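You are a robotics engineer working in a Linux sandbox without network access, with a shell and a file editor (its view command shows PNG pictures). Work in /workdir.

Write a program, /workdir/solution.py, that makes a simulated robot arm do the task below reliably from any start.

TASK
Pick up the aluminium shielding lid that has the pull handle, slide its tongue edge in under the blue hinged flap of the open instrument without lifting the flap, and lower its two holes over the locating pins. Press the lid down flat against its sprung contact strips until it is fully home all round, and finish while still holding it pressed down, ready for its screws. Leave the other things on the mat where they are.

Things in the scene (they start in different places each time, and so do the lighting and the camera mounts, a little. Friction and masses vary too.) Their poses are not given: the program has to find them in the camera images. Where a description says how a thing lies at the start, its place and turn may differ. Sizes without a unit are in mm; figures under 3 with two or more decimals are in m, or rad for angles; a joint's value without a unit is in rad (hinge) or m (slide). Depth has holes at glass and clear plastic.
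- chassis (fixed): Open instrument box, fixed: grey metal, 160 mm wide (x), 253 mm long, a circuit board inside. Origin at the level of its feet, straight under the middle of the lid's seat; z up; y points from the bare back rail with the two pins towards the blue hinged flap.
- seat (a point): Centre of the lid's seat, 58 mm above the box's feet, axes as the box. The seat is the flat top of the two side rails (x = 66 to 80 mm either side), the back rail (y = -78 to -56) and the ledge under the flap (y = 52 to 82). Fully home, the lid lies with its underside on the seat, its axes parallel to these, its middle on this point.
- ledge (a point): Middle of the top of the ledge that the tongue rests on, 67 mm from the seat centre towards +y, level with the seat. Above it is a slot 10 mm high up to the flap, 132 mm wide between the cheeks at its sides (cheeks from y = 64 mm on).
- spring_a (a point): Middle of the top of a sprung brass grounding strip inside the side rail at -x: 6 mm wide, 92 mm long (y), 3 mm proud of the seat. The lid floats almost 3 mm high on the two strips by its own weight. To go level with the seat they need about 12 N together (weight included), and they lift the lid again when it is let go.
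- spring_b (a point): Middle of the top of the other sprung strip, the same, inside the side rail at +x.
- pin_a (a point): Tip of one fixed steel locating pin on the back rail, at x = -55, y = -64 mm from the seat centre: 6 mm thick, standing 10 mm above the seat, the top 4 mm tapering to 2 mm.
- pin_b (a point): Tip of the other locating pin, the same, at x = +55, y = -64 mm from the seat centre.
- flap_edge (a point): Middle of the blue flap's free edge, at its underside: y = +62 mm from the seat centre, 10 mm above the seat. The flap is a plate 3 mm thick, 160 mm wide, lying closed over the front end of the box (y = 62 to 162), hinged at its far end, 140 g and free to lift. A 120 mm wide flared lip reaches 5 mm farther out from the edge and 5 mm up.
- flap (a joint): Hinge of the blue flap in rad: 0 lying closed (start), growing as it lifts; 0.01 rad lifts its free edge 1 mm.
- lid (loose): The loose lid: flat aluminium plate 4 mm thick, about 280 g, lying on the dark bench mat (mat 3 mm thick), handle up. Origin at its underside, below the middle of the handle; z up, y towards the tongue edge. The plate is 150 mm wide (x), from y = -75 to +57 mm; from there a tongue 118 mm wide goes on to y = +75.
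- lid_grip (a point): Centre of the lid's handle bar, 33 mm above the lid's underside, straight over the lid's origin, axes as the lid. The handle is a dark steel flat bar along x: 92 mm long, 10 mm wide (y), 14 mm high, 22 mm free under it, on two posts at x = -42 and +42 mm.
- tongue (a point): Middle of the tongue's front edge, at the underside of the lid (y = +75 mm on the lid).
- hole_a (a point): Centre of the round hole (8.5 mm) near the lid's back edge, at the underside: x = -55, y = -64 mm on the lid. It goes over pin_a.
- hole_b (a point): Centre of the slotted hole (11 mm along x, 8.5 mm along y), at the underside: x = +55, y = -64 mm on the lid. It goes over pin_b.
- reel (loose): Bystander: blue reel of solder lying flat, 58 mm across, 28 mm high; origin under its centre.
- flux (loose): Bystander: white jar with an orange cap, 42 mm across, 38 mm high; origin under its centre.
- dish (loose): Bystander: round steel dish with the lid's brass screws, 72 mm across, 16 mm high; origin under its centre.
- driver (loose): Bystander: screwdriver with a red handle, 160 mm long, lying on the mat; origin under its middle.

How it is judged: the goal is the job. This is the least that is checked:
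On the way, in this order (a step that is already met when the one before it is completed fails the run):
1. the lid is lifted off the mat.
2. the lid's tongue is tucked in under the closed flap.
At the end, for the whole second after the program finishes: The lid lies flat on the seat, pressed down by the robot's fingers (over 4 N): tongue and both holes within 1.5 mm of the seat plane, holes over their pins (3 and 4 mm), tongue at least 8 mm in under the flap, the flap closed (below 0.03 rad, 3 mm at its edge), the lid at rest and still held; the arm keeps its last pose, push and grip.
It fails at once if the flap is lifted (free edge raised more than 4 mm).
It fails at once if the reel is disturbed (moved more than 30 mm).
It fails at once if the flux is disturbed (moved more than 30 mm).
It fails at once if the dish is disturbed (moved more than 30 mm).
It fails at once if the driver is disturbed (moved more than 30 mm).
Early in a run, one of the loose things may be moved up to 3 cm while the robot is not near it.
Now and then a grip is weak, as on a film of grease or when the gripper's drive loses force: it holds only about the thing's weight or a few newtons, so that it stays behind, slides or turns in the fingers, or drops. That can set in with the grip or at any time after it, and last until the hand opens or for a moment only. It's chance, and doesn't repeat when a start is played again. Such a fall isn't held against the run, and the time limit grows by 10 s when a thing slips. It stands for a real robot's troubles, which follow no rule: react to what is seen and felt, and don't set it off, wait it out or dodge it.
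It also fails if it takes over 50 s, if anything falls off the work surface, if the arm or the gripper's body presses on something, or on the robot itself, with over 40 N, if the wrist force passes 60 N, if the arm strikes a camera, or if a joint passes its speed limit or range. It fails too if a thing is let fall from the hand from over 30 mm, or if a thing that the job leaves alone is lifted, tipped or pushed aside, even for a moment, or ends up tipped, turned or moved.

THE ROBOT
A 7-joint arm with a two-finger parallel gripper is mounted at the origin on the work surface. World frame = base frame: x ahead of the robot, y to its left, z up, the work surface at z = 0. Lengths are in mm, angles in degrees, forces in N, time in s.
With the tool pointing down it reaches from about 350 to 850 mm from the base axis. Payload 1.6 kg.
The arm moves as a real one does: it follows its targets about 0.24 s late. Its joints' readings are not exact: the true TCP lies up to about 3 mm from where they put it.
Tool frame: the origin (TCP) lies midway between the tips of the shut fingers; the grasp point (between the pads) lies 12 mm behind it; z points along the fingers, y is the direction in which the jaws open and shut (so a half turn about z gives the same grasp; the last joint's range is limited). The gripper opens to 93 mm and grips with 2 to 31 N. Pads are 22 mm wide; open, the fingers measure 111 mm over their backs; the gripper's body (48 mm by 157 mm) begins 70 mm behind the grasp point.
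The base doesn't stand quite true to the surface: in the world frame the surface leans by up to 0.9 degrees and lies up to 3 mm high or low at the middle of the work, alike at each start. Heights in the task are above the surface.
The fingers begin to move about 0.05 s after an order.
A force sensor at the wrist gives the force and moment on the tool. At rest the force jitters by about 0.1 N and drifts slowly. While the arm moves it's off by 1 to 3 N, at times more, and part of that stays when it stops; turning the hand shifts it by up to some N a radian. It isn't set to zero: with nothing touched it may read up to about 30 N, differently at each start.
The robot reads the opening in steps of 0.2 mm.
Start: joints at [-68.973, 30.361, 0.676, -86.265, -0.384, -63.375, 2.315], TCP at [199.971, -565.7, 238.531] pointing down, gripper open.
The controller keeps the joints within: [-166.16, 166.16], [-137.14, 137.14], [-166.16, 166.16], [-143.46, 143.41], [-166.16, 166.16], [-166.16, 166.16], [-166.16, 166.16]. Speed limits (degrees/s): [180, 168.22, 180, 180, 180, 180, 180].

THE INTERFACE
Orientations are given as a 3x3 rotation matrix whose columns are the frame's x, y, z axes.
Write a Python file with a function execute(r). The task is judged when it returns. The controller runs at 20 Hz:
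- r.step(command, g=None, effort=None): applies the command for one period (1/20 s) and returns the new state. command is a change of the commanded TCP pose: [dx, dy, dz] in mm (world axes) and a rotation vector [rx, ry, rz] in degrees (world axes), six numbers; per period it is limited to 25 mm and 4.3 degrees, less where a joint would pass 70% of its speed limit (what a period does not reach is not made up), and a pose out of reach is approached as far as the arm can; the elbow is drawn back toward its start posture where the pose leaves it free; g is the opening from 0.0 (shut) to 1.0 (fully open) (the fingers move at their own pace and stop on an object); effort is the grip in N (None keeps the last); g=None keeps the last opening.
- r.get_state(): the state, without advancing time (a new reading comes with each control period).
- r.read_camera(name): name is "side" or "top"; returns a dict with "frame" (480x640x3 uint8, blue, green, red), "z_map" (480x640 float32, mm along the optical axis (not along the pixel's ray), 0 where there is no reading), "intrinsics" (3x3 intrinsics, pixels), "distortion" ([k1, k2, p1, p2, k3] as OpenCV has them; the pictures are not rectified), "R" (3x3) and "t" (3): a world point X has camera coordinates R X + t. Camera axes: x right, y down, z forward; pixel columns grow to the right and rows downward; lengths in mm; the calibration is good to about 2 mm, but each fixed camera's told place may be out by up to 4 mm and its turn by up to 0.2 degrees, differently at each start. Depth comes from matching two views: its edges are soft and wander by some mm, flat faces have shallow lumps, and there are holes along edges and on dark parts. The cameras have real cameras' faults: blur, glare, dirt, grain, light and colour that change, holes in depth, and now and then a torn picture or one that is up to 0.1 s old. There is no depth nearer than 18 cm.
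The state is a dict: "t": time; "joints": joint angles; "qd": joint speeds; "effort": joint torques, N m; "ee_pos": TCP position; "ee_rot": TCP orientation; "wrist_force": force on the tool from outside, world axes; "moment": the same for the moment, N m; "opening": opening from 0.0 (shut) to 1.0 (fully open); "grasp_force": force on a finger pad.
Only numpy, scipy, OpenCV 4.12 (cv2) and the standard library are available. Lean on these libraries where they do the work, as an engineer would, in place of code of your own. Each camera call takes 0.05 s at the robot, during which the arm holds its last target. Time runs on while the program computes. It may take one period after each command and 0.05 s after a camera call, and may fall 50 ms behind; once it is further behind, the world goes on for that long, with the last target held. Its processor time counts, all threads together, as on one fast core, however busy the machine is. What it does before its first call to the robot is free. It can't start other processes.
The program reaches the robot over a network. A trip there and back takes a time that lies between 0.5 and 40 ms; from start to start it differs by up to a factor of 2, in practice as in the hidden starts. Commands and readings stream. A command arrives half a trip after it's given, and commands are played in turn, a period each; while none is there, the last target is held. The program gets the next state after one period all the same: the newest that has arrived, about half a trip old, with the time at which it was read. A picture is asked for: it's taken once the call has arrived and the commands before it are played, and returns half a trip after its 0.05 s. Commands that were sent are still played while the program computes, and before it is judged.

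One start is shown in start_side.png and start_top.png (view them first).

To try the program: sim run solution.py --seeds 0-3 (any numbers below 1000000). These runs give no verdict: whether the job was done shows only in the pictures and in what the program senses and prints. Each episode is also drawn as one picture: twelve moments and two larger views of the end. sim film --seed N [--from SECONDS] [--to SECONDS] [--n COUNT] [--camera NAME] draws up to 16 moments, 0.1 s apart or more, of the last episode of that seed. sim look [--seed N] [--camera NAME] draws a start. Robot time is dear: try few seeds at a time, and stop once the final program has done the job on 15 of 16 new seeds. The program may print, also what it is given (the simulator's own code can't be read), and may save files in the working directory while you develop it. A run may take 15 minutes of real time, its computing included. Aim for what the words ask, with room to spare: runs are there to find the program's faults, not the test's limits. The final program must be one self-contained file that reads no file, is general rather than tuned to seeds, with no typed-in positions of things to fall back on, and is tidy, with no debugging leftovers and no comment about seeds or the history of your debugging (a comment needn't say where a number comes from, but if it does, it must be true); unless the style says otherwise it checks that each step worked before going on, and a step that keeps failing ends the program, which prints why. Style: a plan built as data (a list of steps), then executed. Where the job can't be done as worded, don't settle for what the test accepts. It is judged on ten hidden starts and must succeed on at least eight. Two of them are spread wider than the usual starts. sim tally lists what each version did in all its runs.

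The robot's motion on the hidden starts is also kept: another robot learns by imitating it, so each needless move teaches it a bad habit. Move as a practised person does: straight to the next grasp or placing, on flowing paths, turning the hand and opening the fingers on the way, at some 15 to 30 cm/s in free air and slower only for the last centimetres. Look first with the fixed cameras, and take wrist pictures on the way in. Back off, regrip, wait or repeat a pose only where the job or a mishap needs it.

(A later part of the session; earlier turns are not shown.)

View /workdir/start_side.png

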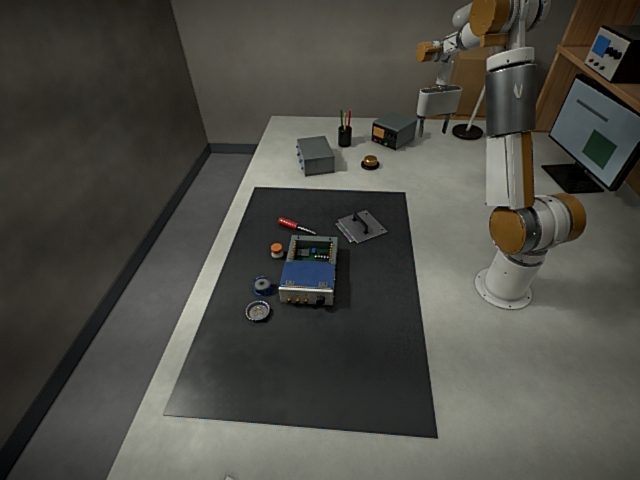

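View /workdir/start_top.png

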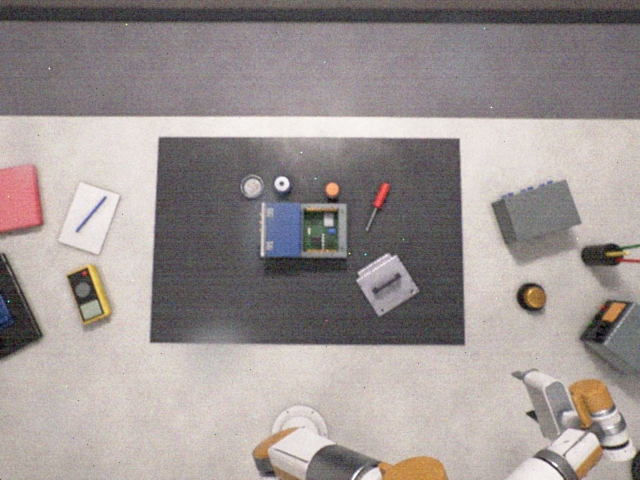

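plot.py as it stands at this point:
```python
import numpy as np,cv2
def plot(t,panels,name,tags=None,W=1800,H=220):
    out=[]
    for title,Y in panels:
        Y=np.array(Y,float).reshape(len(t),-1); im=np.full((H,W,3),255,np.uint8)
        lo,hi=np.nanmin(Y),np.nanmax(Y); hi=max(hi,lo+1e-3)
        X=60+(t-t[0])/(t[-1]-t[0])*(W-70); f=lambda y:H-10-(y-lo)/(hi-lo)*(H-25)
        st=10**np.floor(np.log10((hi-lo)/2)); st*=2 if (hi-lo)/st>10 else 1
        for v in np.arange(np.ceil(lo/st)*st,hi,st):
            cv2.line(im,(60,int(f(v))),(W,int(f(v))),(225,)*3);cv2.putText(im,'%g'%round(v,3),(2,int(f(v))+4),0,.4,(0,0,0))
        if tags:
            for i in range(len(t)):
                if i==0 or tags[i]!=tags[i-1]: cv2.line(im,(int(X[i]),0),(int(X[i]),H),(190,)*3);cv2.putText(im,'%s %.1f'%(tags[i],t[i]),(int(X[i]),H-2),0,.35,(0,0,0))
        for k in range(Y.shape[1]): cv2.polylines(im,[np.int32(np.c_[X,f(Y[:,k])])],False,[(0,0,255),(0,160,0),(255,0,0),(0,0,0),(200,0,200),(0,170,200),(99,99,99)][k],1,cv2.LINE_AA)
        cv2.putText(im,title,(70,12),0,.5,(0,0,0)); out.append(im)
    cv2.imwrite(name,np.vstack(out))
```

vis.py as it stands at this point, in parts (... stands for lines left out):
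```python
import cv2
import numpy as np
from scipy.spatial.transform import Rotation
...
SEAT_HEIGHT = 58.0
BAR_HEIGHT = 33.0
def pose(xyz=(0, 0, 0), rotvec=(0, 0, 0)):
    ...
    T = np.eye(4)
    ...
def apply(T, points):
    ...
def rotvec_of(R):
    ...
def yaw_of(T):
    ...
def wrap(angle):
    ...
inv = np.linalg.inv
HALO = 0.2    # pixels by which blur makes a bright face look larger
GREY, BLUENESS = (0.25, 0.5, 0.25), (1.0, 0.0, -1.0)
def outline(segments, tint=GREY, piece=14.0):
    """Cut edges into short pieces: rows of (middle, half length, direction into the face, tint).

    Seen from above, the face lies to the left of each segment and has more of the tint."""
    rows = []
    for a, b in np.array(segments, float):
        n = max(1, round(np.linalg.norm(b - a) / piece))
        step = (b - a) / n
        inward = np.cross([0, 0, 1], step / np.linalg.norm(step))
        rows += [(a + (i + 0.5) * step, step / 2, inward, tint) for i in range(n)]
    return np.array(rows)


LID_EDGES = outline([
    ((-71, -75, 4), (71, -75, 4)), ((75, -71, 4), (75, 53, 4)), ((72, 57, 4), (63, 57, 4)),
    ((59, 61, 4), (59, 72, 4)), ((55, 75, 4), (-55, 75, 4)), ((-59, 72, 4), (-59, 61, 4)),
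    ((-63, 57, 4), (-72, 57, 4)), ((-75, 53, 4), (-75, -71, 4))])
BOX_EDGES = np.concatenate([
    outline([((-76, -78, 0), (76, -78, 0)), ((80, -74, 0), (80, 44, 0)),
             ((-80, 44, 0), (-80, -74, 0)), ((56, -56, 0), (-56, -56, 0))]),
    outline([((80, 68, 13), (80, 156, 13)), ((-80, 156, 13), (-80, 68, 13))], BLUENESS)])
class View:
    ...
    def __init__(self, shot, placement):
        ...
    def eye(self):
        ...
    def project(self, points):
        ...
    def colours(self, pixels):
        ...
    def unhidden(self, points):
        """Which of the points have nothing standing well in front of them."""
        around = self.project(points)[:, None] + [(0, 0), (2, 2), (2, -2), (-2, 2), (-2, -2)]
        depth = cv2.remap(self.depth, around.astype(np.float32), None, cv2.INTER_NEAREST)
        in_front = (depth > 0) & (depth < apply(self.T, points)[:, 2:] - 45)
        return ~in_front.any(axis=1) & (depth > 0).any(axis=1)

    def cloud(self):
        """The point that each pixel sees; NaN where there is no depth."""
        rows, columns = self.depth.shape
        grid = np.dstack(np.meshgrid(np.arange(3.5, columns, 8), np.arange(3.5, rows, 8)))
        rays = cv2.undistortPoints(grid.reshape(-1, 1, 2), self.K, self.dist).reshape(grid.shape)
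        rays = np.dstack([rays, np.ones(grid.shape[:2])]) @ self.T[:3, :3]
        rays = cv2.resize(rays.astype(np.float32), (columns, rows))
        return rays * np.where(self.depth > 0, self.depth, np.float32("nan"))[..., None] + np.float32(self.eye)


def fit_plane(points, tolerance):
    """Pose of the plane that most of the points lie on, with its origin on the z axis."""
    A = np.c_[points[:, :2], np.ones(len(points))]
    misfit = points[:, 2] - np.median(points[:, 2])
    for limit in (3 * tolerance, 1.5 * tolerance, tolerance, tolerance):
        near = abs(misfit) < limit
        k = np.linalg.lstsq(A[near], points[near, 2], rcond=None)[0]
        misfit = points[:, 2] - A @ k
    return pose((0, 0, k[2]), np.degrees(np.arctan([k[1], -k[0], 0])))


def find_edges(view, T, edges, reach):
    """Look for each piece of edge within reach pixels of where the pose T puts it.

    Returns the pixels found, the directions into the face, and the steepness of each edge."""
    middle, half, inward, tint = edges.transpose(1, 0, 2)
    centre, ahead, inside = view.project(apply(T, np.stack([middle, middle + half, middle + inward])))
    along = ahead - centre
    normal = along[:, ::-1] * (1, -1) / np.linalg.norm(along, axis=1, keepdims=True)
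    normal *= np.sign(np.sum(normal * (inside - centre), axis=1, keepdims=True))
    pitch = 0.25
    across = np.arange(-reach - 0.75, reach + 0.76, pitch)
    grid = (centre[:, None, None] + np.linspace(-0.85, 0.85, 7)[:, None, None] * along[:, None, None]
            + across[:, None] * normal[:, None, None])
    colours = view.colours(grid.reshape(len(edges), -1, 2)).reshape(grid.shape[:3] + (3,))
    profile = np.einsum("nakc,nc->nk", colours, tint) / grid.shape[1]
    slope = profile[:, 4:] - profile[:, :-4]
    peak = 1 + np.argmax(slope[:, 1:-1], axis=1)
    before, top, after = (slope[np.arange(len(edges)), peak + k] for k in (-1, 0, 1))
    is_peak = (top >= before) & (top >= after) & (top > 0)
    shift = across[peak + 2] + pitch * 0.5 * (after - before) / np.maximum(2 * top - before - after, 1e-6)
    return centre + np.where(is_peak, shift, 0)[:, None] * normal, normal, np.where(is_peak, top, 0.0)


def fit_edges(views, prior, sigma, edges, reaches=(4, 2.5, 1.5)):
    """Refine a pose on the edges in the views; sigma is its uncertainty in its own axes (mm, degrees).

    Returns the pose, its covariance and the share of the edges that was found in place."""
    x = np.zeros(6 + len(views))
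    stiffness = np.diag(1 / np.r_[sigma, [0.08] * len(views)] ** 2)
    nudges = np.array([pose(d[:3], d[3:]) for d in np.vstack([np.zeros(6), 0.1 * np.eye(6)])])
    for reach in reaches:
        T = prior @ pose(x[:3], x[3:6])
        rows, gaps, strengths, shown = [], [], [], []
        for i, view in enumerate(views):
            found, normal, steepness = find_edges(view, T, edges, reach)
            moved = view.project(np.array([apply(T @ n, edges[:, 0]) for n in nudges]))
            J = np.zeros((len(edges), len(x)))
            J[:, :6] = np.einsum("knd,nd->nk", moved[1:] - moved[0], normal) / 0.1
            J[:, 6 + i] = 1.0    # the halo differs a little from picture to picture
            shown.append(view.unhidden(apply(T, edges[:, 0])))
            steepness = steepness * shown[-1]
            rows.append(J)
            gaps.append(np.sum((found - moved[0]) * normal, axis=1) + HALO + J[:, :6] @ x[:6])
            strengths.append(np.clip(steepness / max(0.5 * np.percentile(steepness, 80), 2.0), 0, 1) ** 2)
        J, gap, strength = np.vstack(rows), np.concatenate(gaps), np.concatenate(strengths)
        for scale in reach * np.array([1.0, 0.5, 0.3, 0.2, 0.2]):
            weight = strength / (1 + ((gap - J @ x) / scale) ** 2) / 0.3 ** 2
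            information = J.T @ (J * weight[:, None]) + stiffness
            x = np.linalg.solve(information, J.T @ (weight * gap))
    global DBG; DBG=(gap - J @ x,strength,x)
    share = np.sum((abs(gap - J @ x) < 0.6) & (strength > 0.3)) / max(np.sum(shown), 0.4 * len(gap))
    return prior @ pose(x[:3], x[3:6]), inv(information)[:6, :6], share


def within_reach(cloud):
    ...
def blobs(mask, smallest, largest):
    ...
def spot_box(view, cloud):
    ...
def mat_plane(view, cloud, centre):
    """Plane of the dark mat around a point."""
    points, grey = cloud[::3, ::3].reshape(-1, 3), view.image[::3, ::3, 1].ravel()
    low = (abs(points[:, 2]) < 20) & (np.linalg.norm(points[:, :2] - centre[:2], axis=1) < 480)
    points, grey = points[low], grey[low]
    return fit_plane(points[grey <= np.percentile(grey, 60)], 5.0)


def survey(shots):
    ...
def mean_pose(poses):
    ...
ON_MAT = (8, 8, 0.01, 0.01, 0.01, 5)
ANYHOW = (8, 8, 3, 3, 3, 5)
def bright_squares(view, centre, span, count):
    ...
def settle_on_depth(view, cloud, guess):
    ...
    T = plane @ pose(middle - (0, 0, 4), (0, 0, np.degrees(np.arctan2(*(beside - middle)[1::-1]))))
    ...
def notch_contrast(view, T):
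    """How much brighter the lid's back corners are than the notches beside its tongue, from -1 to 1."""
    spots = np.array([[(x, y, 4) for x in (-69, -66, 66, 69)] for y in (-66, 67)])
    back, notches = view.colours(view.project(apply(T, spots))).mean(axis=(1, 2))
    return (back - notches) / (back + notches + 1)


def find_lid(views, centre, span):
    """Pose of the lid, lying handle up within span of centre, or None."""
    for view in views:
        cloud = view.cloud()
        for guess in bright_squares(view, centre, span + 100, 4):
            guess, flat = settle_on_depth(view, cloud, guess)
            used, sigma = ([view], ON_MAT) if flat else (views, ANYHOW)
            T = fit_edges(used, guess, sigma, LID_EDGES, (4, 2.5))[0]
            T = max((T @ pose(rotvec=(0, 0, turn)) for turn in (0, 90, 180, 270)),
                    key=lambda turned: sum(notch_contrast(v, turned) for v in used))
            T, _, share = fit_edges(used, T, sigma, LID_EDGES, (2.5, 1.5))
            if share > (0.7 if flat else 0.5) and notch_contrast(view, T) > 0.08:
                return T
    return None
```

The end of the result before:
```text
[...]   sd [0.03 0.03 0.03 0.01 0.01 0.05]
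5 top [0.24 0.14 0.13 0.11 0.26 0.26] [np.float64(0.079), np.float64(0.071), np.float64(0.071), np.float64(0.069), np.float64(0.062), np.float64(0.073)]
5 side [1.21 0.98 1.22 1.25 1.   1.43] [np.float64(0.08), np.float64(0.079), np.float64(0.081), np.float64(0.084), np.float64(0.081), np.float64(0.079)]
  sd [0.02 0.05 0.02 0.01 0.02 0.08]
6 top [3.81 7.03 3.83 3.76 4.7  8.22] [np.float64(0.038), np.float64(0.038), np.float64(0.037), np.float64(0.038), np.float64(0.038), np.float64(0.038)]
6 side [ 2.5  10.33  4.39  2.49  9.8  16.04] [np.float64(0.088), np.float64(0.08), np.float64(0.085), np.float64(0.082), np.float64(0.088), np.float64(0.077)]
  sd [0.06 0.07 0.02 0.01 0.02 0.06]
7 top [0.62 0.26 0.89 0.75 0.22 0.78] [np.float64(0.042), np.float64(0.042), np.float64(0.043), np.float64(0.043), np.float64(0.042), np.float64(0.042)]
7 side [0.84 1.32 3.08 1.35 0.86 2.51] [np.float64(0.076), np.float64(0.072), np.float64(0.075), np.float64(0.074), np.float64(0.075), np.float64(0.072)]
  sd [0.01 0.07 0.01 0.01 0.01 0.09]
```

```bash
cd /workdir; cat > solution.py <<'E'
"""Fit the shielding lid: pick it up, tuck its tongue under the flap, lower it over the pins, press it home.

Poses are 4x4 matrices in the bench frame: the world frame, levelled onto the top of the mat.
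Units are mm, degrees, N and s. The job is the list PLAN at the end of the file; a step that
finds something wrong raises a Mishap, which names the remedy to run before the plan resumes.
"""
from collections import Counter, deque, namedtuple

import cv2
import numpy as np
from numpy.linalg import inv, norm
from scipy.spatial.transform import Rotation

cv2.setNumThreads(1)

# The parts
SEAT_HEIGHT = 58.0
TONGUE_Y = 75.0
LIP_Y = 57.0
SPRING_HEIGHT = 3.0
BAR_WIDTH = 10.0
HOLES = [(-55, -64, 0), (55, -64, 0)]
TONGUE_CORNERS = [(-59, TONGUE_Y, 0), (59, TONGUE_Y, 0)]

# The robot
PERIOD = 0.05
LAG_PERIODS = 5
FULL_OPENING = 93.0
ARM_STIFFNESS = 11.0    # N/mm at the fingertips
FREE_SPEED = 280.0
TURN_SPEED = 82.0

# The job
GRIP_FORCE = 31.0
READY_OPENING = 58.0
FINGERTIP_HEIGHT = 19.0    # above the lid's underside: the pads sit on the middle of the bar
APPROACH_HEIGHT = 75.0
CARRY_HEIGHT = SEAT_HEIGHT + 45.0
TUCK_PITCH = 7.0    # tongue down, so that the back of the lid clears the pins
SIGHT_Y, SIGHT_HEIGHT = 35.0, 18.0    # the tongue's place while the cameras measure the held lid
TUCK_HEIGHT = 2.0
PRESS_FORCE = 22.0
MAX_TRIES = 4


# ---------------------------------------------------------------- geometry

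def pose(xyz=(0, 0, 0), rotvec=(0, 0, 0)):
    """4x4 pose from a position and a rotation vector."""
    T = np.eye(4)
    T[:3, :3] = cv2.Rodrigues(np.radians(np.array(rotvec, float)))[0]
    T[:3, 3] = xyz
    return T


def turned(T, yaw):
    return T @ pose(rotvec=(0, 0, yaw))


def apply(T, points):
    return np.asarray(points, float) @ T[:3, :3].T + T[:3, 3]


def rotvec_of(T):
    return Rotation.from_matrix(T[:3, :3]).as_rotvec(degrees=True)


def bearing(vector):
    return np.degrees(np.arctan2(vector[1], vector[0]))


def yaw_of(T):
    return bearing(T[:3, 0])


def wrap(angle):
    return (angle + 180.0) % 360.0 - 180.0


def mean_pose(poses):
    poses = np.array(list(poses))
    rotation = Rotation.from_matrix(poses[:, :3, :3]).mean()
    return pose(poses[:, :3, 3].mean(axis=0), rotation.as_rotvec(degrees=True))


def fit_plane(points, tolerance):
    """Pose of the plane that most of the points lie on, with its origin on the z axis."""
    A = np.c_[points[:, :2], np.ones(len(points))]
    misfit = points[:, 2] - np.median(points[:, 2])
    for limit in (3 * tolerance, 1.5 * tolerance, tolerance, tolerance):
        near = abs(misfit) < limit
        k = np.linalg.lstsq(A[near], points[near, 2], rcond=None)[0]
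        misfit = points[:, 2] - A @ k
    return pose((0, 0, k[2]), np.degrees(np.arctan([k[1], -k[0], 0])))


# ---------------------------------------------------------------- vision

CAMERAS = ("top", "side")
HALO = 0.2    # pixels by which blur makes a bright face look larger
GREY, BLUENESS = (0.25, 0.5, 0.25), (1.0, 0.0, -1.0)

# How far a pose may be off along and about its own axes
LEVEL = (8, 8, 0.01, 0.01, 0.01, 4)
ANYHOW = (8, 8, 4, 4, 4, 4)
HELD_FIRMLY = (8, 8, 2, 0.3, 0.3, 1)


def outline(segments, tint=GREY, piece=14.0):
    """Cut edges into short pieces: rows of (middle, half length, direction into the face, tint).

    Seen from above, the face lies to the left of each segment and has more of the tint."""
    rows = []
    for a, b in np.array(segments, float):
        n = max(1, round(norm(b - a) / piece))
        step = (b - a) / n
        inward = np.cross([0, 0, 1], step / norm(step))
        rows += [(a + (i + 0.5) * step, step / 2, inward, tint) for i in range(n)]
    return np.array(rows)


LID_EDGES = outline([
    ((-71, -75, 4), (71, -75, 4)), ((75, -71, 4), (75, 53, 4)), ((72, 57, 4), (63, 57, 4)),
    ((59, 61, 4), (59, 72, 4)), ((55, 75, 4), (-55, 75, 4)), ((-59, 72, 4), (-59, 61, 4)),
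    ((-63, 57, 4), (-72, 57, 4)), ((-75, 53, 4), (-75, -71, 4))])
BOX_EDGES = np.concatenate([
    outline([((-76, -78, 0), (76, -78, 0)), ((80, -74, 0), (80, 44, 0)),
             ((-80, 44, 0), (-80, -74, 0)), ((56, -56, 0), (-56, -56, 0))]),
    outline([((80, 68, 13), (80, 156, 13)), ((-80, 156, 13), (-80, 68, 13))], BLUENESS)])


class View:
    """One picture; placement is the pose of the working frame in that camera's idea of the world."""

    def __init__(self, shot, placement):
        self.K, self.dist = shot["intrinsics"], shot["distortion"]
        self.image = shot["frame"].astype(np.float32)
        self.depth = shot["z_map"].astype(np.float32)
        self.T = np.vstack([np.c_[shot["R"], shot["t"]], (0, 0, 0, 1)]) @ placement
        self.eye = inv(self.T)[:3, 3]

    def project(self, points):
        local = apply(self.T, points).reshape(-1, 3)
        pixels = cv2.projectPoints(local, np.zeros(3), np.zeros(3), self.K, self.dist)[0]
        return pixels.reshape(np.shape(points)[:-1] + (2,))

    def colours(self, pixels):
        return cv2.remap(self.image, pixels.astype(np.float32), None, cv2.INTER_CUBIC)

    def unhidden(self, points):
        """Which of the points have nothing standing well in front of them."""
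        around = self.project(points)[:, None] + [(0, 0), (2, 2), (2, -2), (-2, 2), (-2, -2)]
        depth = cv2.remap(self.depth, around.astype(np.float32), None, cv2.INTER_NEAREST)
        in_front = (depth > 0) & (depth < apply(self.T, points)[:, 2:] - 45)
        return ~in_front.any(axis=1)

    def cloud(self):
        """The point that each pixel sees; NaN where there is no depth."""
        rows, columns = self.depth.shape
        grid = np.dstack(np.meshgrid(np.arange(3.5, columns, 8), np.arange(3.5, rows, 8)))
        rays = cv2.undistortPoints(grid.reshape(-1, 1, 2), self.K, self.dist).reshape(grid.shape)
        rays = np.dstack([rays, np.ones(grid.shape[:2])]) @ self.T[:3, :3]
        rays = cv2.resize(rays.astype(np.float32), (columns, rows))
        depth = np.where(self.depth > 0, self.depth, np.float32("nan"))
        return rays * depth[..., None] + self.eye.astype(np.float32)


def find_edges(view, T, edges, reach):
    """Look for each piece of edge within reach pixels of where the pose T puts it.

    Returns how far into the face each was found, that direction in the picture, and its steepness."""
    middle, half, inward, tint = edges.transpose(1, 0, 2)
    centre, ahead, inside = view.project(apply(T, [middle, middle + half, middle + inward]))
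    along = ahead - centre
    normal = along[:, ::-1] * (1, -1) / norm(along, axis=1, keepdims=True)
    normal *= np.sign(np.sum(normal * (inside - centre), axis=1, keepdims=True))
    pitch = 0.25
    across = np.arange(-reach - 0.75, reach + 0.76, pitch)
    grid = (centre[:, None, None] + np.linspace(-0.85, 0.85, 7)[:, None, None] * along[:, None, None]
            + across[:, None] * normal[:, None, None])
    colours = view.colours(grid.reshape(len(edges), -1, 2)).reshape(grid.shape[:3] + (3,))
    profile = np.einsum("nakc,nc->nk", colours, tint) / grid.shape[1]
    slope = profile[:, 4:] - profile[:, :-4]
    peak = 1 + np.argmax(slope[:, 1:-1], axis=1)
    before, top, after = (slope[np.arange(len(edges)), peak + k] for k in (-1, 0, 1))
    is_peak = (top >= before) & (top >= after) & (top > 0)
    shift = across[peak + 2] + pitch * 0.5 * (after - before) / np.maximum(2 * top - before - after, 1e-6)
    return np.where(is_peak, shift + HALO, 0.0), normal, np.where(is_peak, top, 0.0)


def fit_edges(views, prior, sigma, edges, reaches=(4, 2.5, 1.5), start=None):
    """Refine a pose on the edges in the views, by robust least squares.

    Returns the pose and the share of the edges in sight that was found in place."""
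    x = np.zeros(6 + len(views))    # the change of pose, and each picture's own halo
    if start is not None:
        change = inv(prior) @ start
        x[:6] = np.r_[change[:3, 3], rotvec_of(change)]
    stiffness = np.diag(1 / np.r_[sigma, [0.08] * len(views)] ** 2)
    nudges = [pose(d[:3], d[3:]) for d in np.vstack([np.zeros(6), 0.1 * np.eye(6)])]
    middle, inward = edges[:, 0], edges[:, 2]
    for reach in reaches:
        T = prior @ pose(x[:3], x[3:6])
        terms = []
        for i, view in enumerate(views):
            shift, normal, steepness = find_edges(view, T, edges, reach)
            moved = view.project(np.array([apply(T @ nudge, middle) for nudge in nudges]))
            J = np.zeros((len(edges), len(x)))
            J[:, :6] = np.einsum("knd,nd->nk", moved[1:] - moved[0], normal) / 0.1
            J[:, 6 + i] = 1.0
            shown = view.unhidden(apply(T, middle))
            steepness = steepness * shown
            strength = np.minimum(steepness / max(0.5 * np.percentile(steepness, 80), 2.0), 1) ** 2
            # An edge is less sure where the wall below it faces the camera.
            sight = middle - apply(inv(T), view.eye)
            facing = np.maximum(np.sum(sight * inward, axis=1) / norm(sight, axis=1), 0)
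            terms.append((J, shift + J[:, :6] @ x[:6], strength, shown, 0.25 ** 2 + (0.6 * facing) ** 2))
        J, gap, strength, shown, variance = map(np.concatenate, zip(*terms))
        for scale in reach * np.array([1.0, 0.5, 0.3, 0.2, 0.2]):
            weight = strength / variance / (1 + ((gap - J @ x) / scale) ** 2)
            x = np.linalg.solve(J.T @ (J * weight[:, None]) + stiffness, J.T @ (weight * gap))
    in_place = (abs(gap - J @ x) < 0.6) & (strength > 0.3)
    return prior @ pose(x[:3], x[3:6]), in_place.sum() / max(shown.sum(), 0.4 * len(shown))


def is_blue(colours):
    return colours[..., 0] > 1.25 * colours[..., 2] + 5


def spot_box(view, cloud):
    """Rough pose of the seat, from a raised patch of the box's size that is blue at one end."""
    raised = (cloud[..., 2] > 42) & (cloud[..., 2] < 95) & (np.hypot(cloud[..., 0], cloud[..., 1]) < 1000)
    _, labels, stats, _ = cv2.connectedComponentsWithStats(raised.astype(np.uint8))
    best, bluest = None, 0.1
    for label in 1 + np.flatnonzero(stats[1:, cv2.CC_STAT_AREA] > 800):
        patch = labels == label
        points, blue = cloud[patch], is_blue(view.image[patch])
        centre, (a, b), angle = cv2.minAreaRect(points[:, :2].astype(np.float32))
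        if abs(min(a, b) - 163) < 25 and abs(max(a, b) - 263) < 35 and blue.mean() > bluest:
            T = pose((*centre, SEAT_HEIGHT), (0, 0, angle if a < b else angle + 90))
            if apply(inv(T), points[blue])[:, 1].mean() < 0:
                T = turned(T, 180)
            best, bluest = T @ pose((0, -53, 0)), blue.mean()
    return best


def mat_plane(view, cloud, centre):
    """Plane of the dark mat around a point."""
    points, grey = cloud[::3, ::3].reshape(-1, 3), view.image[::3, ::3, 1].ravel()
    low = (abs(points[:, 2]) < 20) & (norm(points[:, :2] - centre[:2], axis=1) < 480)
    points, grey = points[low], grey[low]
    return fit_plane(points[grey <= np.percentile(grey, 60)], 5.0)


def find_box(shots):
    """Find the mat and the box, and place each camera so that both agree on them.

    Returns the bench frame in the world, each camera's placement and the seat's pose, or None."""
    views = {name: View(shot, np.eye(4)) for name, shot in shots.items()}
    clouds = {name: view.cloud() for name, view in views.items()}
    spotted = (spot_box(views[name], clouds[name]) for name in shots)
    rough = next((T for T in spotted if T is not None), None)
    if rough is None:
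        return None
    planes, seats = {}, {}
    for name, shot in shots.items():
        planes[name] = mat_plane(views[name], clouds[name], rough[:3, 3])
        seats[name], share = fit_edges([View(shot, planes[name])], rough, LEVEL, BOX_EDGES, (4.5, 3, 2, 1.5))
        if share < 0.55:
            return None
        rough = seats[name]
    seat = mean_pose(seats.values())
    placements = {name: planes[name] @ pose(seats[name][:3, 3] - seat[:3, 3]) for name in shots}
    return mean_pose(planes.values()), placements, seat


def bright_squares(view, centre, span, count=5):
    """Poses on the mat, within span of centre, where the picture is most like a bright square of the lid's size."""
    cell, half = 5.0, 19
    # Every fourth cell is projected and the rest interpolated, which starts the plan 1.5 cells farther out.
    offsets = np.arange(-span - half * cell, span + half * cell + 1, 4 * cell)
    x, y = np.meshgrid(offsets + centre[0], offsets + centre[1])
    corner = np.array([x[0, 0], y[0, 0]]) - 1.5 * cell
    pixels = cv2.resize(view.project(np.dstack([x, y, np.full_like(x, 4)])), None, fx=4, fy=4)
    plan = np.log(np.maximum(view.colours(pixels).mean(axis=2), 0) + 10)
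    x, y = np.meshgrid(*[np.arange(-half, half + 1) * cell] * 2)
    yaws, scores = np.arange(0, 90, 9), []
    for c, s in zip(np.cos(np.radians(yaws)), np.sin(np.radians(yaws))):
        square = np.clip((75 - np.maximum(abs(c * x + s * y), abs(c * y - s * x))) / cell, -0.5, 0.5)
        scores.append(cv2.matchTemplate(plan, square.astype(np.float32), cv2.TM_CCOEFF_NORMED))
    best = np.max(scores, axis=0)
    for _ in range(count):
        _, score, _, (u, v) = cv2.minMaxLoc(best)
        if score < 0.2:
            return
        middle = corner + (np.array([u, v]) + half) * cell
        yield pose((*middle, 0), (0, 0, yaws[np.argmax([s[v, u] for s in scores])]))
        cv2.circle(best, (u, v), 4, 0, -1)


def raise_to_depth(view, cloud, guess):
    """Slide a lid pose guessed on the mat along the line of sight, onto the plane that the depth map shows.

    Returns the pose and whether it lies flat on the mat."""
    x, y = np.meshgrid(*[np.linspace(-58, 58, 24)] * 2)
    pixels = view.project(apply(guess, np.dstack([x, y, np.full_like(x, 4)]))).astype(np.float32)
    points = cv2.remap(cloud, pixels, None, cv2.INTER_NEAREST, borderValue=(np.nan,) * 3).reshape(-1, 3)
    points = points[points[:, 2] < CARRY_HEIGHT]
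    if len(points) < 100:
        return guess, True
    plane = fit_plane(points, 6.0)
    seen = apply(inv(plane) @ guess, [(0, 0, 4), (50, 0, 4)])
    eye = apply(inv(plane), view.eye)
    middle, beside = eye + (seen - eye) * eye[2] / (eye[2] - seen[:, 2:])
    T = plane @ pose(middle - (0, 0, 4), (0, 0, bearing(beside - middle)))
    flat = T[2, 3] < 6 and T[2, 2] > np.cos(np.radians(5))
    return (guess if flat else T), flat


def notch_contrast(view, T):
    """How much brighter the lid's back corners are than the notches beside its tongue, from -1 to 1."""
    spots = [[(x, y, 4) for x in (-69, -66, 66, 69)] for y in (-66, 67)]
    back, notches = view.colours(view.project(apply(T, spots))).mean(axis=(1, 2))
    return (back - notches) / (back + notches + 1)


def find_lid(views, centre, span, heading=None):
    """Pose of the lid, lying handle up within span of centre, or None.

    Its outline is square, so the quarter turn is told by the notches, or by the heading if that is known."""
    for view in views:
        cloud = view.cloud()
        for guess in bright_squares(view, centre, span):
            guess, flat = raise_to_depth(view, cloud, guess)
            used, sigma = ([view], LEVEL) if flat else (views, ANYHOW)
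            T, _ = fit_edges(used, guess, sigma, LID_EDGES, (4, 2.5))
            quarters = [turned(T, yaw) for yaw in (0, 90, 180, 270)]
            if heading is None:
                T = max(quarters, key=lambda Q: notch_contrast(view, Q))
            else:
                T = min(quarters, key=lambda Q: abs(wrap(yaw_of(Q) - heading)))
            T, share = fit_edges(used, T, sigma, LID_EDGES, (2.5, 1.5))
            if share > (0.7 if flat else 0.6) and (heading is not None or notch_contrast(view, T) > 0.08):
                return T
    return None


# ---------------------------------------------------------------- motion

POINTING_DOWN = pose(rotvec=(180, 0, 0))


def hand_pose(q):
    """Pose from hand coordinates: position, lean about x and y, and a yaw that counts whole turns."""
    return turned(pose(q[:3], (q[3], q[4], 0)), q[5]) @ POINTING_DOWN


def hand_coordinates(T, near_yaw):
    upright = T @ POINTING_DOWN
    axis = np.cross([0, 0, 1], upright[:3, 2])
    lean = axis / max(norm(axis), 1e-9) * np.degrees(np.arctan2(norm(axis), upright[2, 2]))
    yaw = yaw_of(pose(rotvec=-lean) @ upright)
    return np.r_[T[:3, 3], lean[:2], near_yaw + wrap(yaw - near_yaw)]


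def periods(seconds):
    return max(int(round(seconds / PERIOD)), 0)


class Arm:
    """Streams the sum of smooth strokes to the robot; strokes that overlap in time blend into one path."""

    def __init__(self, robot):
        self.robot = robot
        self.state = robot.get_state()
        self.opening = FULL_OPENING
        self.forces = deque([self.state["wrist_force"]], maxlen=8)
        self.set_bench(np.eye(4))

    def set_bench(self, bench):
        """Work in a new frame, from rest."""
        self.bench = bench
        self.queue = np.zeros((0, 6))
        self.q = hand_coordinates(self.tcp, bearing(self.tcp[:3, 3]))

    @property
    def tcp(self):
        return inv(self.bench) @ np.vstack([np.c_[self.state["ee_rot"], self.state["ee_pos"]], (0, 0, 0, 1)])

    @property
    def gap(self):
        return self.state["opening"] * FULL_OPENING

    @property
    def goal(self):
        return self.q + self.queue.sum(axis=0)

    def force(self, samples=2):
        return np.mean(list(self.forces)[-samples:], axis=0)

    def stroke(self, change, speed=FREE_SPEED, ramp=0.45, delay=0.0):
        """Add a change of hand coordinates that starts after delay; returns the time until it ends."""
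        cruise = max(norm(change[:3]) / speed, norm(change[3:]) / TURN_SPEED, ramp / 2)
        shares = np.convolve(np.ones(int(np.ceil(cruise / PERIOD))), np.hanning(periods(ramp) + 2)[1:-1])
        start = periods(delay)
        end = start + len(shares)
        self.queue = np.pad(self.queue, ((0, max(end - len(self.queue), 0)), (0, 0)))
        self.queue[start:end] += np.outer(shares / shares.sum(), change)
        return end * PERIOD

    def stroke_to(self, T, near_yaw=None, **timing):
        """Add the stroke that makes the path end at the pose T."""
        goal = self.goal
        return self.stroke(hand_coordinates(T, goal[5] if near_yaw is None else near_yaw) - goal, **timing)

    def tick(self, shift=(0, 0, 0)):
        """Play one period of the path, plus a shift of position."""
        q = self.q + self.queue[:1].sum(axis=0) + np.r_[shift, 0, 0, 0]
        before, after = self.bench @ hand_pose(self.q), self.bench @ hand_pose(q)
        command = np.r_[after[:3, 3] - before[:3, 3], rotvec_of(after @ inv(before))]
        self.q, self.queue = q, self.queue[1:]
        self.state = self.robot.step(command, self.opening / FULL_OPENING, GRIP_FORCE)
        self.forces.append(self.state["wrist_force"])

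    def play(self, watch=None, leave=0.0):
        """Play the path until only leave seconds of it remain."""
        while len(self.queue) > periods(leave):
            self.tick()
            if watch:
                watch()

    def wait_for(self, condition, timeout, watch=None):
        for _ in range(periods(timeout)):
            if condition():
                return True
            self.tick()
            if watch:
                watch()
        return condition()

    def arrive(self, tolerance, watch=None):
        """Finish the path and let the arm catch up; makes up what the controller cut from the commands."""
        def there():
            error = hand_coordinates(self.tcp, self.q[5]) - self.q
            return norm(error[:3]) < tolerance and norm(error[3:]) < tolerance / 2

        target = hand_pose(self.goal)
        for _ in range(2):
            self.play(watch)
            if self.wait_for(there, 1.0, watch):
                return True
            self.q = hand_coordinates(self.tcp, self.q[5])
            self.stroke_to(target, speed=100, ramp=0.3)
        return False

    def brake(self):
        """Drop the rest of the path and run out smoothly."""
        self.queue = self.queue[:1].sum(axis=0) * np.array([[0.75], [0.5], [0.25]])

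    def yield_to_contact(self):
        """Drop the rest of the path and take back the commands that the arm has not followed yet."""
        self.queue = np.zeros((0, 6))
        self.stroke_to(self.tcp, ramp=0.1)


# ---------------------------------------------------------------- the job

class Mishap(Exception):
    """Something went wrong; remedy is a key of REMEDIES."""

    def __init__(self, remedy, reason):
        super().__init__(reason)
        self.remedy = remedy


class Job:
    """The robot and what is known about the scene."""

    def __init__(self, robot):
        self.robot = robot
        self.arm = Arm(robot)
        self.home = self.arm.tcp
        self.placements = None    # per camera, see View
        self.seat = None
        self.lid = None           # where the lid was last seen lying
        self.first_grasp = None   # hand coordinates at the lid's place on the mat
        self.grasp = None         # planned pose of the hand on the lid
        self.hold = None          # pose of the lid in the hand
        self.place_yaw = None     # the hand's yaw over the box
        self.tare = None          # wrist force with the lid hanging free
        self.on_pins = False
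        self.regripped = False

    def look(self, *names):
        return [View(self.robot.read_camera(name), self.placements[name]) for name in names]

    def held_lid(self):
        return self.arm.tcp @ self.hold

    def on_seat(self, lid, points):
        """Points of the lid in the seat's frame."""
        return apply(inv(self.seat) @ lid, points)

    def hand_for(self, y, height, pitch):
        """Hand pose that puts the tongue's edge at y and height over the seat, with the lid pitched onto it."""
        return self.seat @ pose((0, y, height), (-pitch, 0, 0)) @ pose((0, -TONGUE_Y, 0)) @ inv(self.hold)

    def load(self):
        """Force that the box puts on the lid."""
        return self.arm.force() - self.tare

    def watch_grip(self):
        if self.arm.gap < BAR_WIDTH / 2:
            raise Mishap("lost", "the lid slipped out of the fingers")


def survey(job):
    """Find the mat, the box and the lid with both cameras."""
    shots = {name: job.robot.read_camera(name) for name in CAMERAS}
    box = find_box(shots)
    if box is None:
        raise Mishap("unseen", "the box is not in sight")
    bench, job.placements, job.seat = box
    job.arm.set_bench(bench)
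    job.lid = find_lid([View(shots[name], job.placements[name]) for name in CAMERAS], job.seat[:3, 3], 600)
    if job.lid is None:
        raise Mishap("unseen", "the lid is not in sight")


def choose_grasp(job):
    """Pick the way round and the windings of the hand that turn it least and keep the last joint in range."""
    options = []
    for flip in (0, 180):
        pick, place = (bearing(T[:3, 3]) + wrap(yaw_of(T) + flip - bearing(T[:3, 3])) for T in (job.lid, job.seat))
        strain = max(abs(place - bearing(job.seat[:3, 3])) - 145, 0)
        options.append((abs(pick - job.arm.q[5]) + abs(place - pick) + 100 * strain, flip, pick, place))
    _, flip, pick_yaw, job.place_yaw = min(options)
    job.grasp = pose((0, 0, FINGERTIP_HEIGHT), (0, 0, flip)) @ POINTING_DOWN
    return pick_yaw


def glance_at_lid(job):
    """Where the lid lies now, in case it was moved; None if it cannot be made out."""
    for name in reversed(CAMERAS):
        views = job.look(name)
        job.arm.tick()
        lid, share = fit_edges(views, job.lid, LEVEL, LID_EDGES)
        if share > 0.8:
            return lid
        lid = find_lid(views, job.lid[:3, 3], 45, yaw_of(job.lid))
        if lid is not None:
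            return lid
    return None


def reach(job):
    """Swing over the handle and down round it, with a last look on the way in."""
    arm = job.arm
    pick_yaw = choose_grasp(job)
    arm.opening = READY_OPENING
    over = arm.stroke_to(job.lid @ pose((0, 0, APPROACH_HEIGHT)) @ job.grasp, pick_yaw)
    end = arm.stroke_to(job.lid @ job.grasp, speed=150, ramp=0.5, delay=over - 0.35)
    if job.first_grasp is None:
        arm.play(leave=end - over + 0.2)
        lid = glance_at_lid(job)
        if lid is None:
            job.hold = inv(arm.tcp) @ job.lid
            raise Mishap("lost", "the lid is no longer where it was")
        job.lid = lid
        arm.stroke_to(job.lid @ job.grasp, speed=120, ramp=0.25)
        job.first_grasp = arm.goal
    job.hold = inv(job.grasp)
    free = arm.force(6)

    def watch():
        if arm.force()[2] - free[2] > 12:
            arm.yield_to_contact()
            raise Mishap("lost", "the fingers landed on something")

    if not arm.arrive(3.0, watch):
        raise Mishap("lost", "the hand cannot get to the handle")


def grip(job):
    arm = job.arm
    arm.opening = 0.0
    firm = arm.wait_for(lambda: arm.state["grasp_force"] > 0.7 * GRIP_FORCE and arm.gap < BAR_WIDTH + 2, 0.9)
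    if abs(arm.gap - BAR_WIDTH) > 3:
        raise Mishap("lost", "the fingers did not close on the handle")
    if not firm:
        raise Mishap("weak", "the grip is weak")


def tongue_is_under_flap(job, lid):
    corners = job.on_seat(lid, TONGUE_CORNERS)
    return any(abs(x) < 80 and y > LIP_Y - 4 and -8 < z < 10 for x, y, z in corners)


def withdraw(job):
    """Tip the lid's back up off the pins and draw the tongue out from under the flap."""
    arm = job.arm
    lid = inv(job.seat) @ job.held_lid()
    x, y, _ = apply(lid, (0, TONGUE_Y, 0))
    tipped = (pose((x, y, TUCK_HEIGHT), (0, 0, yaw_of(lid))) @ pose(rotvec=(-TUCK_PITCH, 0, 0))
              @ pose((0, -TONGUE_Y, 0)) @ inv(job.hold))
    end = arm.stroke_to(job.seat @ tipped, speed=30, ramp=0.35)
    end = arm.stroke_to(job.seat @ pose((0, SIGHT_Y - y, 0)) @ tipped, speed=70, ramp=0.35, delay=end - 0.1)
    arm.stroke_to(job.hand_for(SIGHT_Y, SIGHT_HEIGHT, TUCK_PITCH), speed=60, ramp=0.3, delay=end - 0.25)


def carry(job):
    """Bring the lid to just short of the slot, turning and tipping it on the way."""
    arm = job.arm
    job.on_pins = False
    if tongue_is_under_flap(job, job.held_lid()):
        withdraw(job)
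    else:
        rise = max(CARRY_HEIGHT - job.held_lid()[2, 3], 25.0)
        arm.stroke(np.array([0, 0, rise, 0, 0, 0]), speed=200, ramp=0.4)
        there = hand_coordinates(job.hand_for(SIGHT_Y, SIGHT_HEIGHT, TUCK_PITCH), job.place_yaw)
        change = there - arm.goal
        end = arm.stroke(change * (1, 1, 0, 1, 1, 1), ramp=0.6, delay=0.4)
        arm.stroke(change * (0, 0, 1, 0, 0, 0), speed=70, ramp=0.3, delay=max(end - 0.55, 0.7))

    def watch():
        job.watch_grip()
        if norm(arm.force() - arm.forces[0]) > 18:
            arm.yield_to_contact()
            raise Mishap("askew", "the lid bumped into something")

    if not arm.arrive(1.2, watch):
        raise Mishap("askew", "the hand cannot get to the box")


def measure_held_lid(job):
    """The held lid's pose as the cameras see it, or None."""
    views = job.look(*CAMERAS)
    job.arm.tick()
    expected = job.held_lid()
    lid, share = fit_edges(views, expected, ANYHOW, LID_EDGES, (6, 4, 2.5, 1.5))
    if norm(rotvec_of(inv(expected) @ lid)) < 2.0:
        lid, share = fit_edges(views, expected, HELD_FIRMLY, LID_EDGES, (1.5,), start=lid)
    return lid if share > 0.6 else None


def sight(job):
    """Measure how the lid sits in the hand, against the box in the same cameras."""
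    arm = job.arm
    arm.wait_for(lambda: False, 0.1, job.watch_grip)
    for _ in range(3):
        lid = measure_held_lid(job)
        job.watch_grip()
        if lid is None:
            continue
        moved = inv(job.held_lid()) @ lid
        job.hold = inv(arm.tcp) @ lid
        if abs(moved[2, 3]) < 2.5 and norm(rotvec_of(moved)) < 2.0:
            break
    else:
        raise Mishap("askew", "the lid is not seen to rest in the fingers")
    off = job.grasp @ job.hold
    if off[2, 3] < -8 or norm(rotvec_of(off)) > 12 or abs(off[0, 3]) > 25:
        raise Mishap("askew", "the lid has shifted too far in the fingers")
    # The jaws centre the bar, so what is left across it is an offset between the cameras and the arm.
    offset = job.held_lid()[:3, 1] * off[1, 3]
    arm.bench = arm.bench @ pose(-offset)
    arm.q[:3] += offset
    job.hold = job.hold @ pose((0, -off[1, 3], 0))
    job.tare = arm.force(4)


def watch_fit(job):
    """While the lid goes in, nothing should touch it before it reaches the springs."""
    job.watch_grip()
    above_springs = job.on_seat(job.held_lid(), HOLES)[:, 2].min() > SPRING_HEIGHT + 3
    if norm(job.load()) > (6 if above_springs else 25):
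        job.arm.yield_to_contact()
        raise Mishap("jammed", "the lid caught on the way in")


def tuck(job):
    """Sink the tongue to the slot's height and slide it in until the holes are over the pins."""
    arm = job.arm
    y = job.on_seat(job.held_lid(), (0, TONGUE_Y, 0))[1]
    end = arm.stroke_to(job.hand_for(y, TUCK_HEIGHT, TUCK_PITCH), speed=60, ramp=0.3)
    arm.stroke_to(job.hand_for(TONGUE_Y, TUCK_HEIGHT, TUCK_PITCH), speed=60, ramp=0.4, delay=end - 0.4)
    arm.play(lambda: watch_fit(job), leave=0.1)
    if not tongue_is_under_flap(job, job.held_lid()):
        raise Mishap("jammed", "the tongue did not get under the flap")


def lower(job):
    """Swing the back of the lid down about the tongue, over the pins."""
    job.arm.stroke_to(job.hand_for(TONGUE_Y, SPRING_HEIGHT - 0.5, 0), speed=14, ramp=0.35)
    job.arm.play(lambda: watch_fit(job), leave=0.1)
    job.on_pins = True


def press(job):
    """Push down until the force is steady, giving way sideways to the pins."""
    arm = job.arm
    under_way = deque([0.0], maxlen=LAG_PERIODS)
    steady = 0
    for _ in range(periods(7.0)):
        load = job.load()
        shortfall = PRESS_FORCE - load[2] - ARM_STIFFNESS * sum(under_way)
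        under_way.append(np.clip(0.04 * shortfall, -0.4, 0.4))
        sideways = 0.01 * (load[:2] - np.clip(load[:2], -3, 3))
        arm.tick((*sideways, -under_way[-1]))
        job.watch_grip()
        if job.on_seat(job.held_lid(), (0, 0, 0))[2] < -4 and not job.regripped:
            raise Mishap("sliding", "the fingers slide down the handle")
        steady = steady + 1 if abs(load[2] - PRESS_FORCE) < 3 else 0
        if steady >= periods(0.3):
            return
    raise Mishap("sliding", "the pressing force does not build up")


def confirm(job):
    """Check by sight and by feel that the lid is home and still pressed."""
    views = job.look(*CAMERAS)
    job.arm.tick()
    job.watch_grip()
    felt = job.on_seat(job.held_lid(), (0, 0, 0))[2]
    lid, share = fit_edges(views, job.seat @ pose((0, 0, 2)), ANYHOW, LID_EDGES, (2.5, 1.5, 1.5))
    seen = job.on_seat(lid, HOLES)[:, 2].max() if share > 0.6 else 0.0
    if felt > 3.0 or seen > 6.0:
        raise Mishap("jammed", "the lid stands proud of its seat")
    if job.load()[2] < PRESS_FORCE - 6:
        raise Mishap("eased", "the pressing force fell away")


def let_go(job):
    job.arm.opening = READY_OPENING
    job.arm.wait_for(lambda: job.arm.gap > 3 * BAR_WIDTH, 0.6)


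def rise_on_handle(job):
    """With the lid resting on its springs, bring the open fingers back to the middle of the bar."""
    along = (job.grasp @ job.hold)[0, 3]
    job.hold = inv(job.grasp) @ pose((along, 0, 0))
    job.regripped = True
    job.arm.stroke_to(job.hand_for(TONGUE_Y, SPRING_HEIGHT, 0), speed=60, ramp=0.2)
    job.arm.arrive(1.5)


def put_back(job):
    """Set the lid down where it was picked up."""
    arm = job.arm
    top = max(CARRY_HEIGHT + FINGERTIP_HEIGHT + 15, arm.goal[2])
    end = arm.stroke(np.array([0, 0, top - arm.goal[2], 0, 0, 0]), speed=150, ramp=0.3)
    end = arm.stroke((job.first_grasp - arm.goal) * (1, 1, 0, 1, 1, 1), ramp=0.6, delay=end - 0.2)
    arm.stroke(job.first_grasp + (0, 0, 25, 0, 0, 0) - arm.goal, speed=180, delay=end - 0.35)
    arm.arrive(3.0, job.watch_grip)
    free = arm.force(3)
    while arm.q[2] > job.first_grasp[2] and arm.force()[2] - free[2] < 4:
        arm.tick((0, 0, -0.7))


def find_again(job):
    """Open the hand, lift it clear and look for the lid; step aside if the arm is in the way."""
    arm = job.arm
    last = job.held_lid()
    arm.brake()
    let_go(job)
    arm.stroke(np.array([0, 0, max(last[2, 3], arm.goal[2] - 40, 0) + 110 - arm.goal[2], 0, 0, 0]), ramp=0.3)
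    arm.arrive(10.0)
    lid = find_lid(job.look(*CAMERAS), last[:3, 3], 120, yaw_of(last))
    if lid is None:
        aside = job.home[:3, 3] - arm.goal[:3]
        arm.stroke(np.r_[aside * min(300 / norm(aside), 1), 0, 0, 0])
        arm.arrive(10.0)
        lid = find_lid(job.look(*CAMERAS), last[:3, 3], 300, yaw_of(last))
    if lid is None:
        raise Mishap("lost", "the lid is not in sight")
    job.lid = lid
    holes = job.on_seat(lid, HOLES)
    job.on_pins = (job.tare is not None and norm((holes - HOLES)[:, :2], axis=1).max() < 3.0
                   and holes[:, 2].max() < 6.5)


Step = namedtuple("Step", "action skip_on_pins", defaults=[False])

PLAN = [
    Step(survey),
    Step(reach),
    Step(grip),
    Step(carry, skip_on_pins=True),
    Step(sight, skip_on_pins=True),
    Step(tuck, skip_on_pins=True),
    Step(lower, skip_on_pins=True),
    Step(press),
    Step(confirm),
]

# Mishap: the steps that mend it, and the action with which the plan resumes
REMEDIES = {
    "unseen": ([], survey),
    "lost": ([Step(find_again)], reach),
    "weak": ([Step(let_go)], grip),
    "askew": ([Step(put_back), Step(find_again)], reach),
    "jammed": ([Step(carry)], sight),
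    "sliding": ([Step(let_go), Step(rise_on_handle), Step(grip)], press),
    "eased": ([], press),
}


def execute(r):
    job = Job(r)
    steps = deque(PLAN)
    tries = Counter()
    while steps:
        step = steps.popleft()
        if step.skip_on_pins and job.on_pins:
            continue
        try:
            step.action(job)
        except Mishap as mishap:
            print(f"{job.arm.state['t']:.1f} s, {step.action.__name__}: {mishap}")
            tries[mishap.remedy] += 1
            if tries[mishap.remedy] >= MAX_TRIES:
                print(f"Giving up: {step.action.__name__} keeps failing.")
                return
            remedy, resume = REMEDIES[mishap.remedy]
            steps = deque(remedy + PLAN[[s.action for s in PLAN].index(resume):])
    print(f"The lid is home and held down with {job.load()[2]:.0f} N.")
E
cat > dev_tail.py <<'E'


# ---- development wrapper
import pickle, os, time
np.set_printoptions(precision=2, suppress=True, linewidth=200)
_execute = execute
class Rec:
    def __init__(s, r): s.r=r; s.log=[]; s.pics=[]; s.tag='init'; s.job=None
    def get_state(s): return s.r.get_state()
    def step(s, c, g=None, e=None):
        g, e = FAULT(s, g, e)
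        st=s.r.step(c,g,e); j=s.job; lid=None
        if j is not None and j.hold is not None: lid=inv(j.seat)@j.held_lid()
        s.log.append(dict(st,cmd=np.array(c),tag=s.tag,lid=lid)); return st
    def read_camera(s,n):
        p=s.r.read_camera(n); s.pics.append((s.tag,n,s.log[-1]['t'] if s.log else 0,p)); return p
def FAULT(s,g,e): return g,e
_fit=fit_edges; FITS=[]
def fit_edges(views,prior,sigma,edges,*a,**k):
    T,sh=_fit(views,prior,sigma,edges,*a,**k); FITS.append((prior,T,sh)); return T,sh
def execute(r):
    rec=Rec(r); wrapped={}
    def wrapf(f):
        if f not in wrapped:
            def g(job):
                rec.tag=f.__name__; rec.job=job; FITS.clear(); l0=job.lid
                try: f(job)
                finally:
                    n=f.__name__; t=job.arm.state['t']; D=lambda T:np.r_[T[:3,3],rotvec_of(T)]
                    if n=='survey' and job.lid is not None: print('box',job.seat[:2,3],round(yaw_of(job.seat)),'lid',job.lid[:2,3],round(yaw_of(job.lid)),'shares',np.array([x[2] for x in FITS]))
                    if n=='reach': print('%.1f reach moved'%t,D(inv(l0)@job.lid)[[0,1,5]],np.array([x[2] for x in FITS]),'J7 %.0f'%job.arm.state['joints'][6])
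                    if n=='sight':
                        for p,T,sh in FITS: print('%.1f sight'%t,D(inv(p)@T),round(sh,2))
                    if n=='find_again': print('%.1f found'%t,D(inv(job.seat)@job.lid),job.on_pins,np.array([x[2] for x in FITS]))
                    if n=='confirm': print('%.1f confirm seen'%t,D(inv(job.seat)@FITS[-1][1]),round(FITS[-1][2],2),'felt',D(inv(job.seat)@job.held_lid()),'load',job.load())
            g.__name__=f.__name__; wrapped[f]=g
        return wrapped[f]
    PLAN[:]=[s._replace(action=wrapf(s.action)) for s in PLAN]
    for k,(a,b) in list(REMEDIES.items()): REMEDIES[k]=([s._replace(action=wrapf(s.action)) for s in a],wrapf(b))
    try:
        _execute(rec)
        rec.tag='after'; j=rec.job
        for i in range(20): j.arm.tick()
        if j.tare is not None:
            F=np.array([l['wrist_force']-j.tare for l in rec.log if l['tag'] in('tuck','lower')])
            if len(F): print('after load',j.load(),'gap %.1f'%j.arm.gap,'max in tuck/lower',abs(F).max(0))
    finally:
        j=rec.job; name='data/r_%d_%d.pkl'%(round(j.seat[0,3]),round(j.seat[1,3])); print(name)
        pickle.dump(dict(log=rec.log,pics=rec.pics,pl=j.placements,seat=j.seat,tare=j.tare),open(name,'wb'))
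E
cat > pr.py <<'E'
import sys,pickle,numpy as np,cv2
from plot import plot
from solution import *
d=pickle.load(open(sys.argv[1],'rb'));L=d['log']
t0=float(sys.argv[2]) if len(sys.argv)>2 else 0
L=[l for l in L if l['t']>=t0]
g=lambda k:np.array([l[k] for l in L]);t=g('t')
lid=np.array([np.r_[apply(l['lid'],(0,75,0))-(0,75,0),apply(l['lid'],(0,-64,0))[2]] if l['lid'] is not None else [np.nan]*4 for l in L])
v=np.r_[0,norm(np.diff(g('ee_pos'),axis=0),axis=1)/np.maximum(np.diff(t),.01)]
tare=d['tare'] if d['tare'] is not None else 0
plot(t,[('F',g('wrist_force')-tare),('M',g('moment')-g('moment')[0]),('tongue xyz, hole z',np.nan_to_num(np.clip(lid,-10,25))),('speed act, cmd',np.c_[v,norm(g('cmd')[:,:3],axis=1)*20]),('open,gf',np.c_[g('opening')*93,g('grasp_force')])],'p.png',list(g('tag')))
E
cat solution.py dev_tail.py > dev.py; sim run dev.py --seeds 0-2
```

```text
seed 0: ran (12.82 s, 0.25 s of it while the program computed)
  peaks (forces smoothed over 0.04 s; joint_speed as a share of its limit): {'wrist_N': 19.12, 'joint_speed': 0.51}
  printed:
    box [534.46 -19.46] -17 lid [ 521.59 -358.26] 86 shares [0.87 1.   0.88 1.  ]
    3.6 reach moved [ 0.12 -0.66  0.12] [0.97] J7 -101
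    6.8 sight [-2.38  1.23 -0.53 -0.64  0.56 -0.15] 0.98
    6.8 sight [-2.49  1.25 -0.28 -0.23  0.17 -0.01] 0.98
    10.5 confirm seen [ 0.62 -0.54  4.99  3.74  1.1   0.15] 0.68 felt [ 0.4  -0.14  0.54 -0.   -0.07  0.  ] load [-4.69  0.73 21.23]
    The lid is home and held down with 21 N.
    after load [-4.82  0.9  21.56] gap 9.9 max in tuck/lower [0.42 1.1  1.19]
    data/r_534_-19.pkl
seed 1: ran (20.77 s, 0.14 s of it while the program computed)
  peaks (forces smoothed over 0.04 s; joint_speed as a share of its limit): {'wrist_N': 19.41, 'joint_speed': 0.5}
  printed:
    box [536.57  60.12] 15 lid [ 550.43 -287.93] 150 shares [1.   1.   0.88 1.  ]
    4.3 reach moved [-23.42  -2.78  -0.21] [0.38 0.9  1.  ] J7 -153
    7.9 sight [-7.19  5.41 -0.74  0.05 -1.01 -0.06] 1.0
    7.9 sight [-7.19  5.34 -0.64 -0.05 -0.2  -0.09] 1.0
    11.9 confirm seen [ 0.78 -1.29 12.37  7.18  3.55  0.15] 0.7 felt [ 0.94 -0.24 -0.73 -0.04 -0.13  0.02] load [-3.69 -0.22 21.22]
    11.9 s, confirm: the lid stands proud of its seat
    14.3 sight [ 0.14 -0.29 -0.05 -0.22 -0.84 -0.02] 1.0
    14.3 sight [ 0.11 -0.32 -0.06 -0.12 -0.16 -0.02] 1.0
    18.4 confirm seen [ 1.05 -1.45 12.26  8.06  2.39  0.13] 0.72 felt [ 1.03 -0.23 -0.76 -0.02 -0.14  0.03] load [-4.62 -0.69 21.08]
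    The lid is home and held down with 21 N.
    after load [-4.45 -0.08 21.89] gap 9.9 max in tuck/lower [0.64 0.91 0.84]
    data/r_537_60.pkl
seed 2: ran (12.88 s, 0.15 s of it while the program computed)
  peaks (forces smoothed over 0.04 s; joint_speed as a share of its limit): {'wrist_N': 18.9, 'joint_speed': 0.18}
  printed:
    box [503.7   54.01] -14 lid [ 612.48 -252.86] -55 shares [1.  1.  0.9 1. ]
    3.5 reach moved [-1.08 20.08  0.07] [0.97] J7 40
    6.7 sight [ 4.74  2.35 -3.7  -0.89  0.68 -0.45] 0.96
    6.7 sight [ 4.64  2.51 -3.11 -0.25  0.21 -0.36] 0.96
    6.7 sight [ 0.14  0.05 -0.05 -0.45  0.35 -0.06] 0.94
    6.7 sight [ 0.1   0.08  0.03 -0.14  0.1   0.03] 0.94
    10.6 confirm seen [ -3.67  -1.47  10.16   2.79 -12.06   0.19] 0.55 felt [ 0.29 -0.07 -1.64 -0.   -0.07 -0.  ] load [-4.04  1.29 22.  ]
    The lid is home and held down with 22 N.
    after load [-4.    1.08 21.93] gap 9.9 max in tuck/lower [1.   0.55 0.9 ]
    data/r_504_54.pkl
seed 0 drawn, picture: /workdir/pics/film_13_0.png
seed 1 drawn, picture: /workdir/pics/film_13_1.png
seed 2 drawn, picture: /workdir/pics/film_13_2.png
3 run
```

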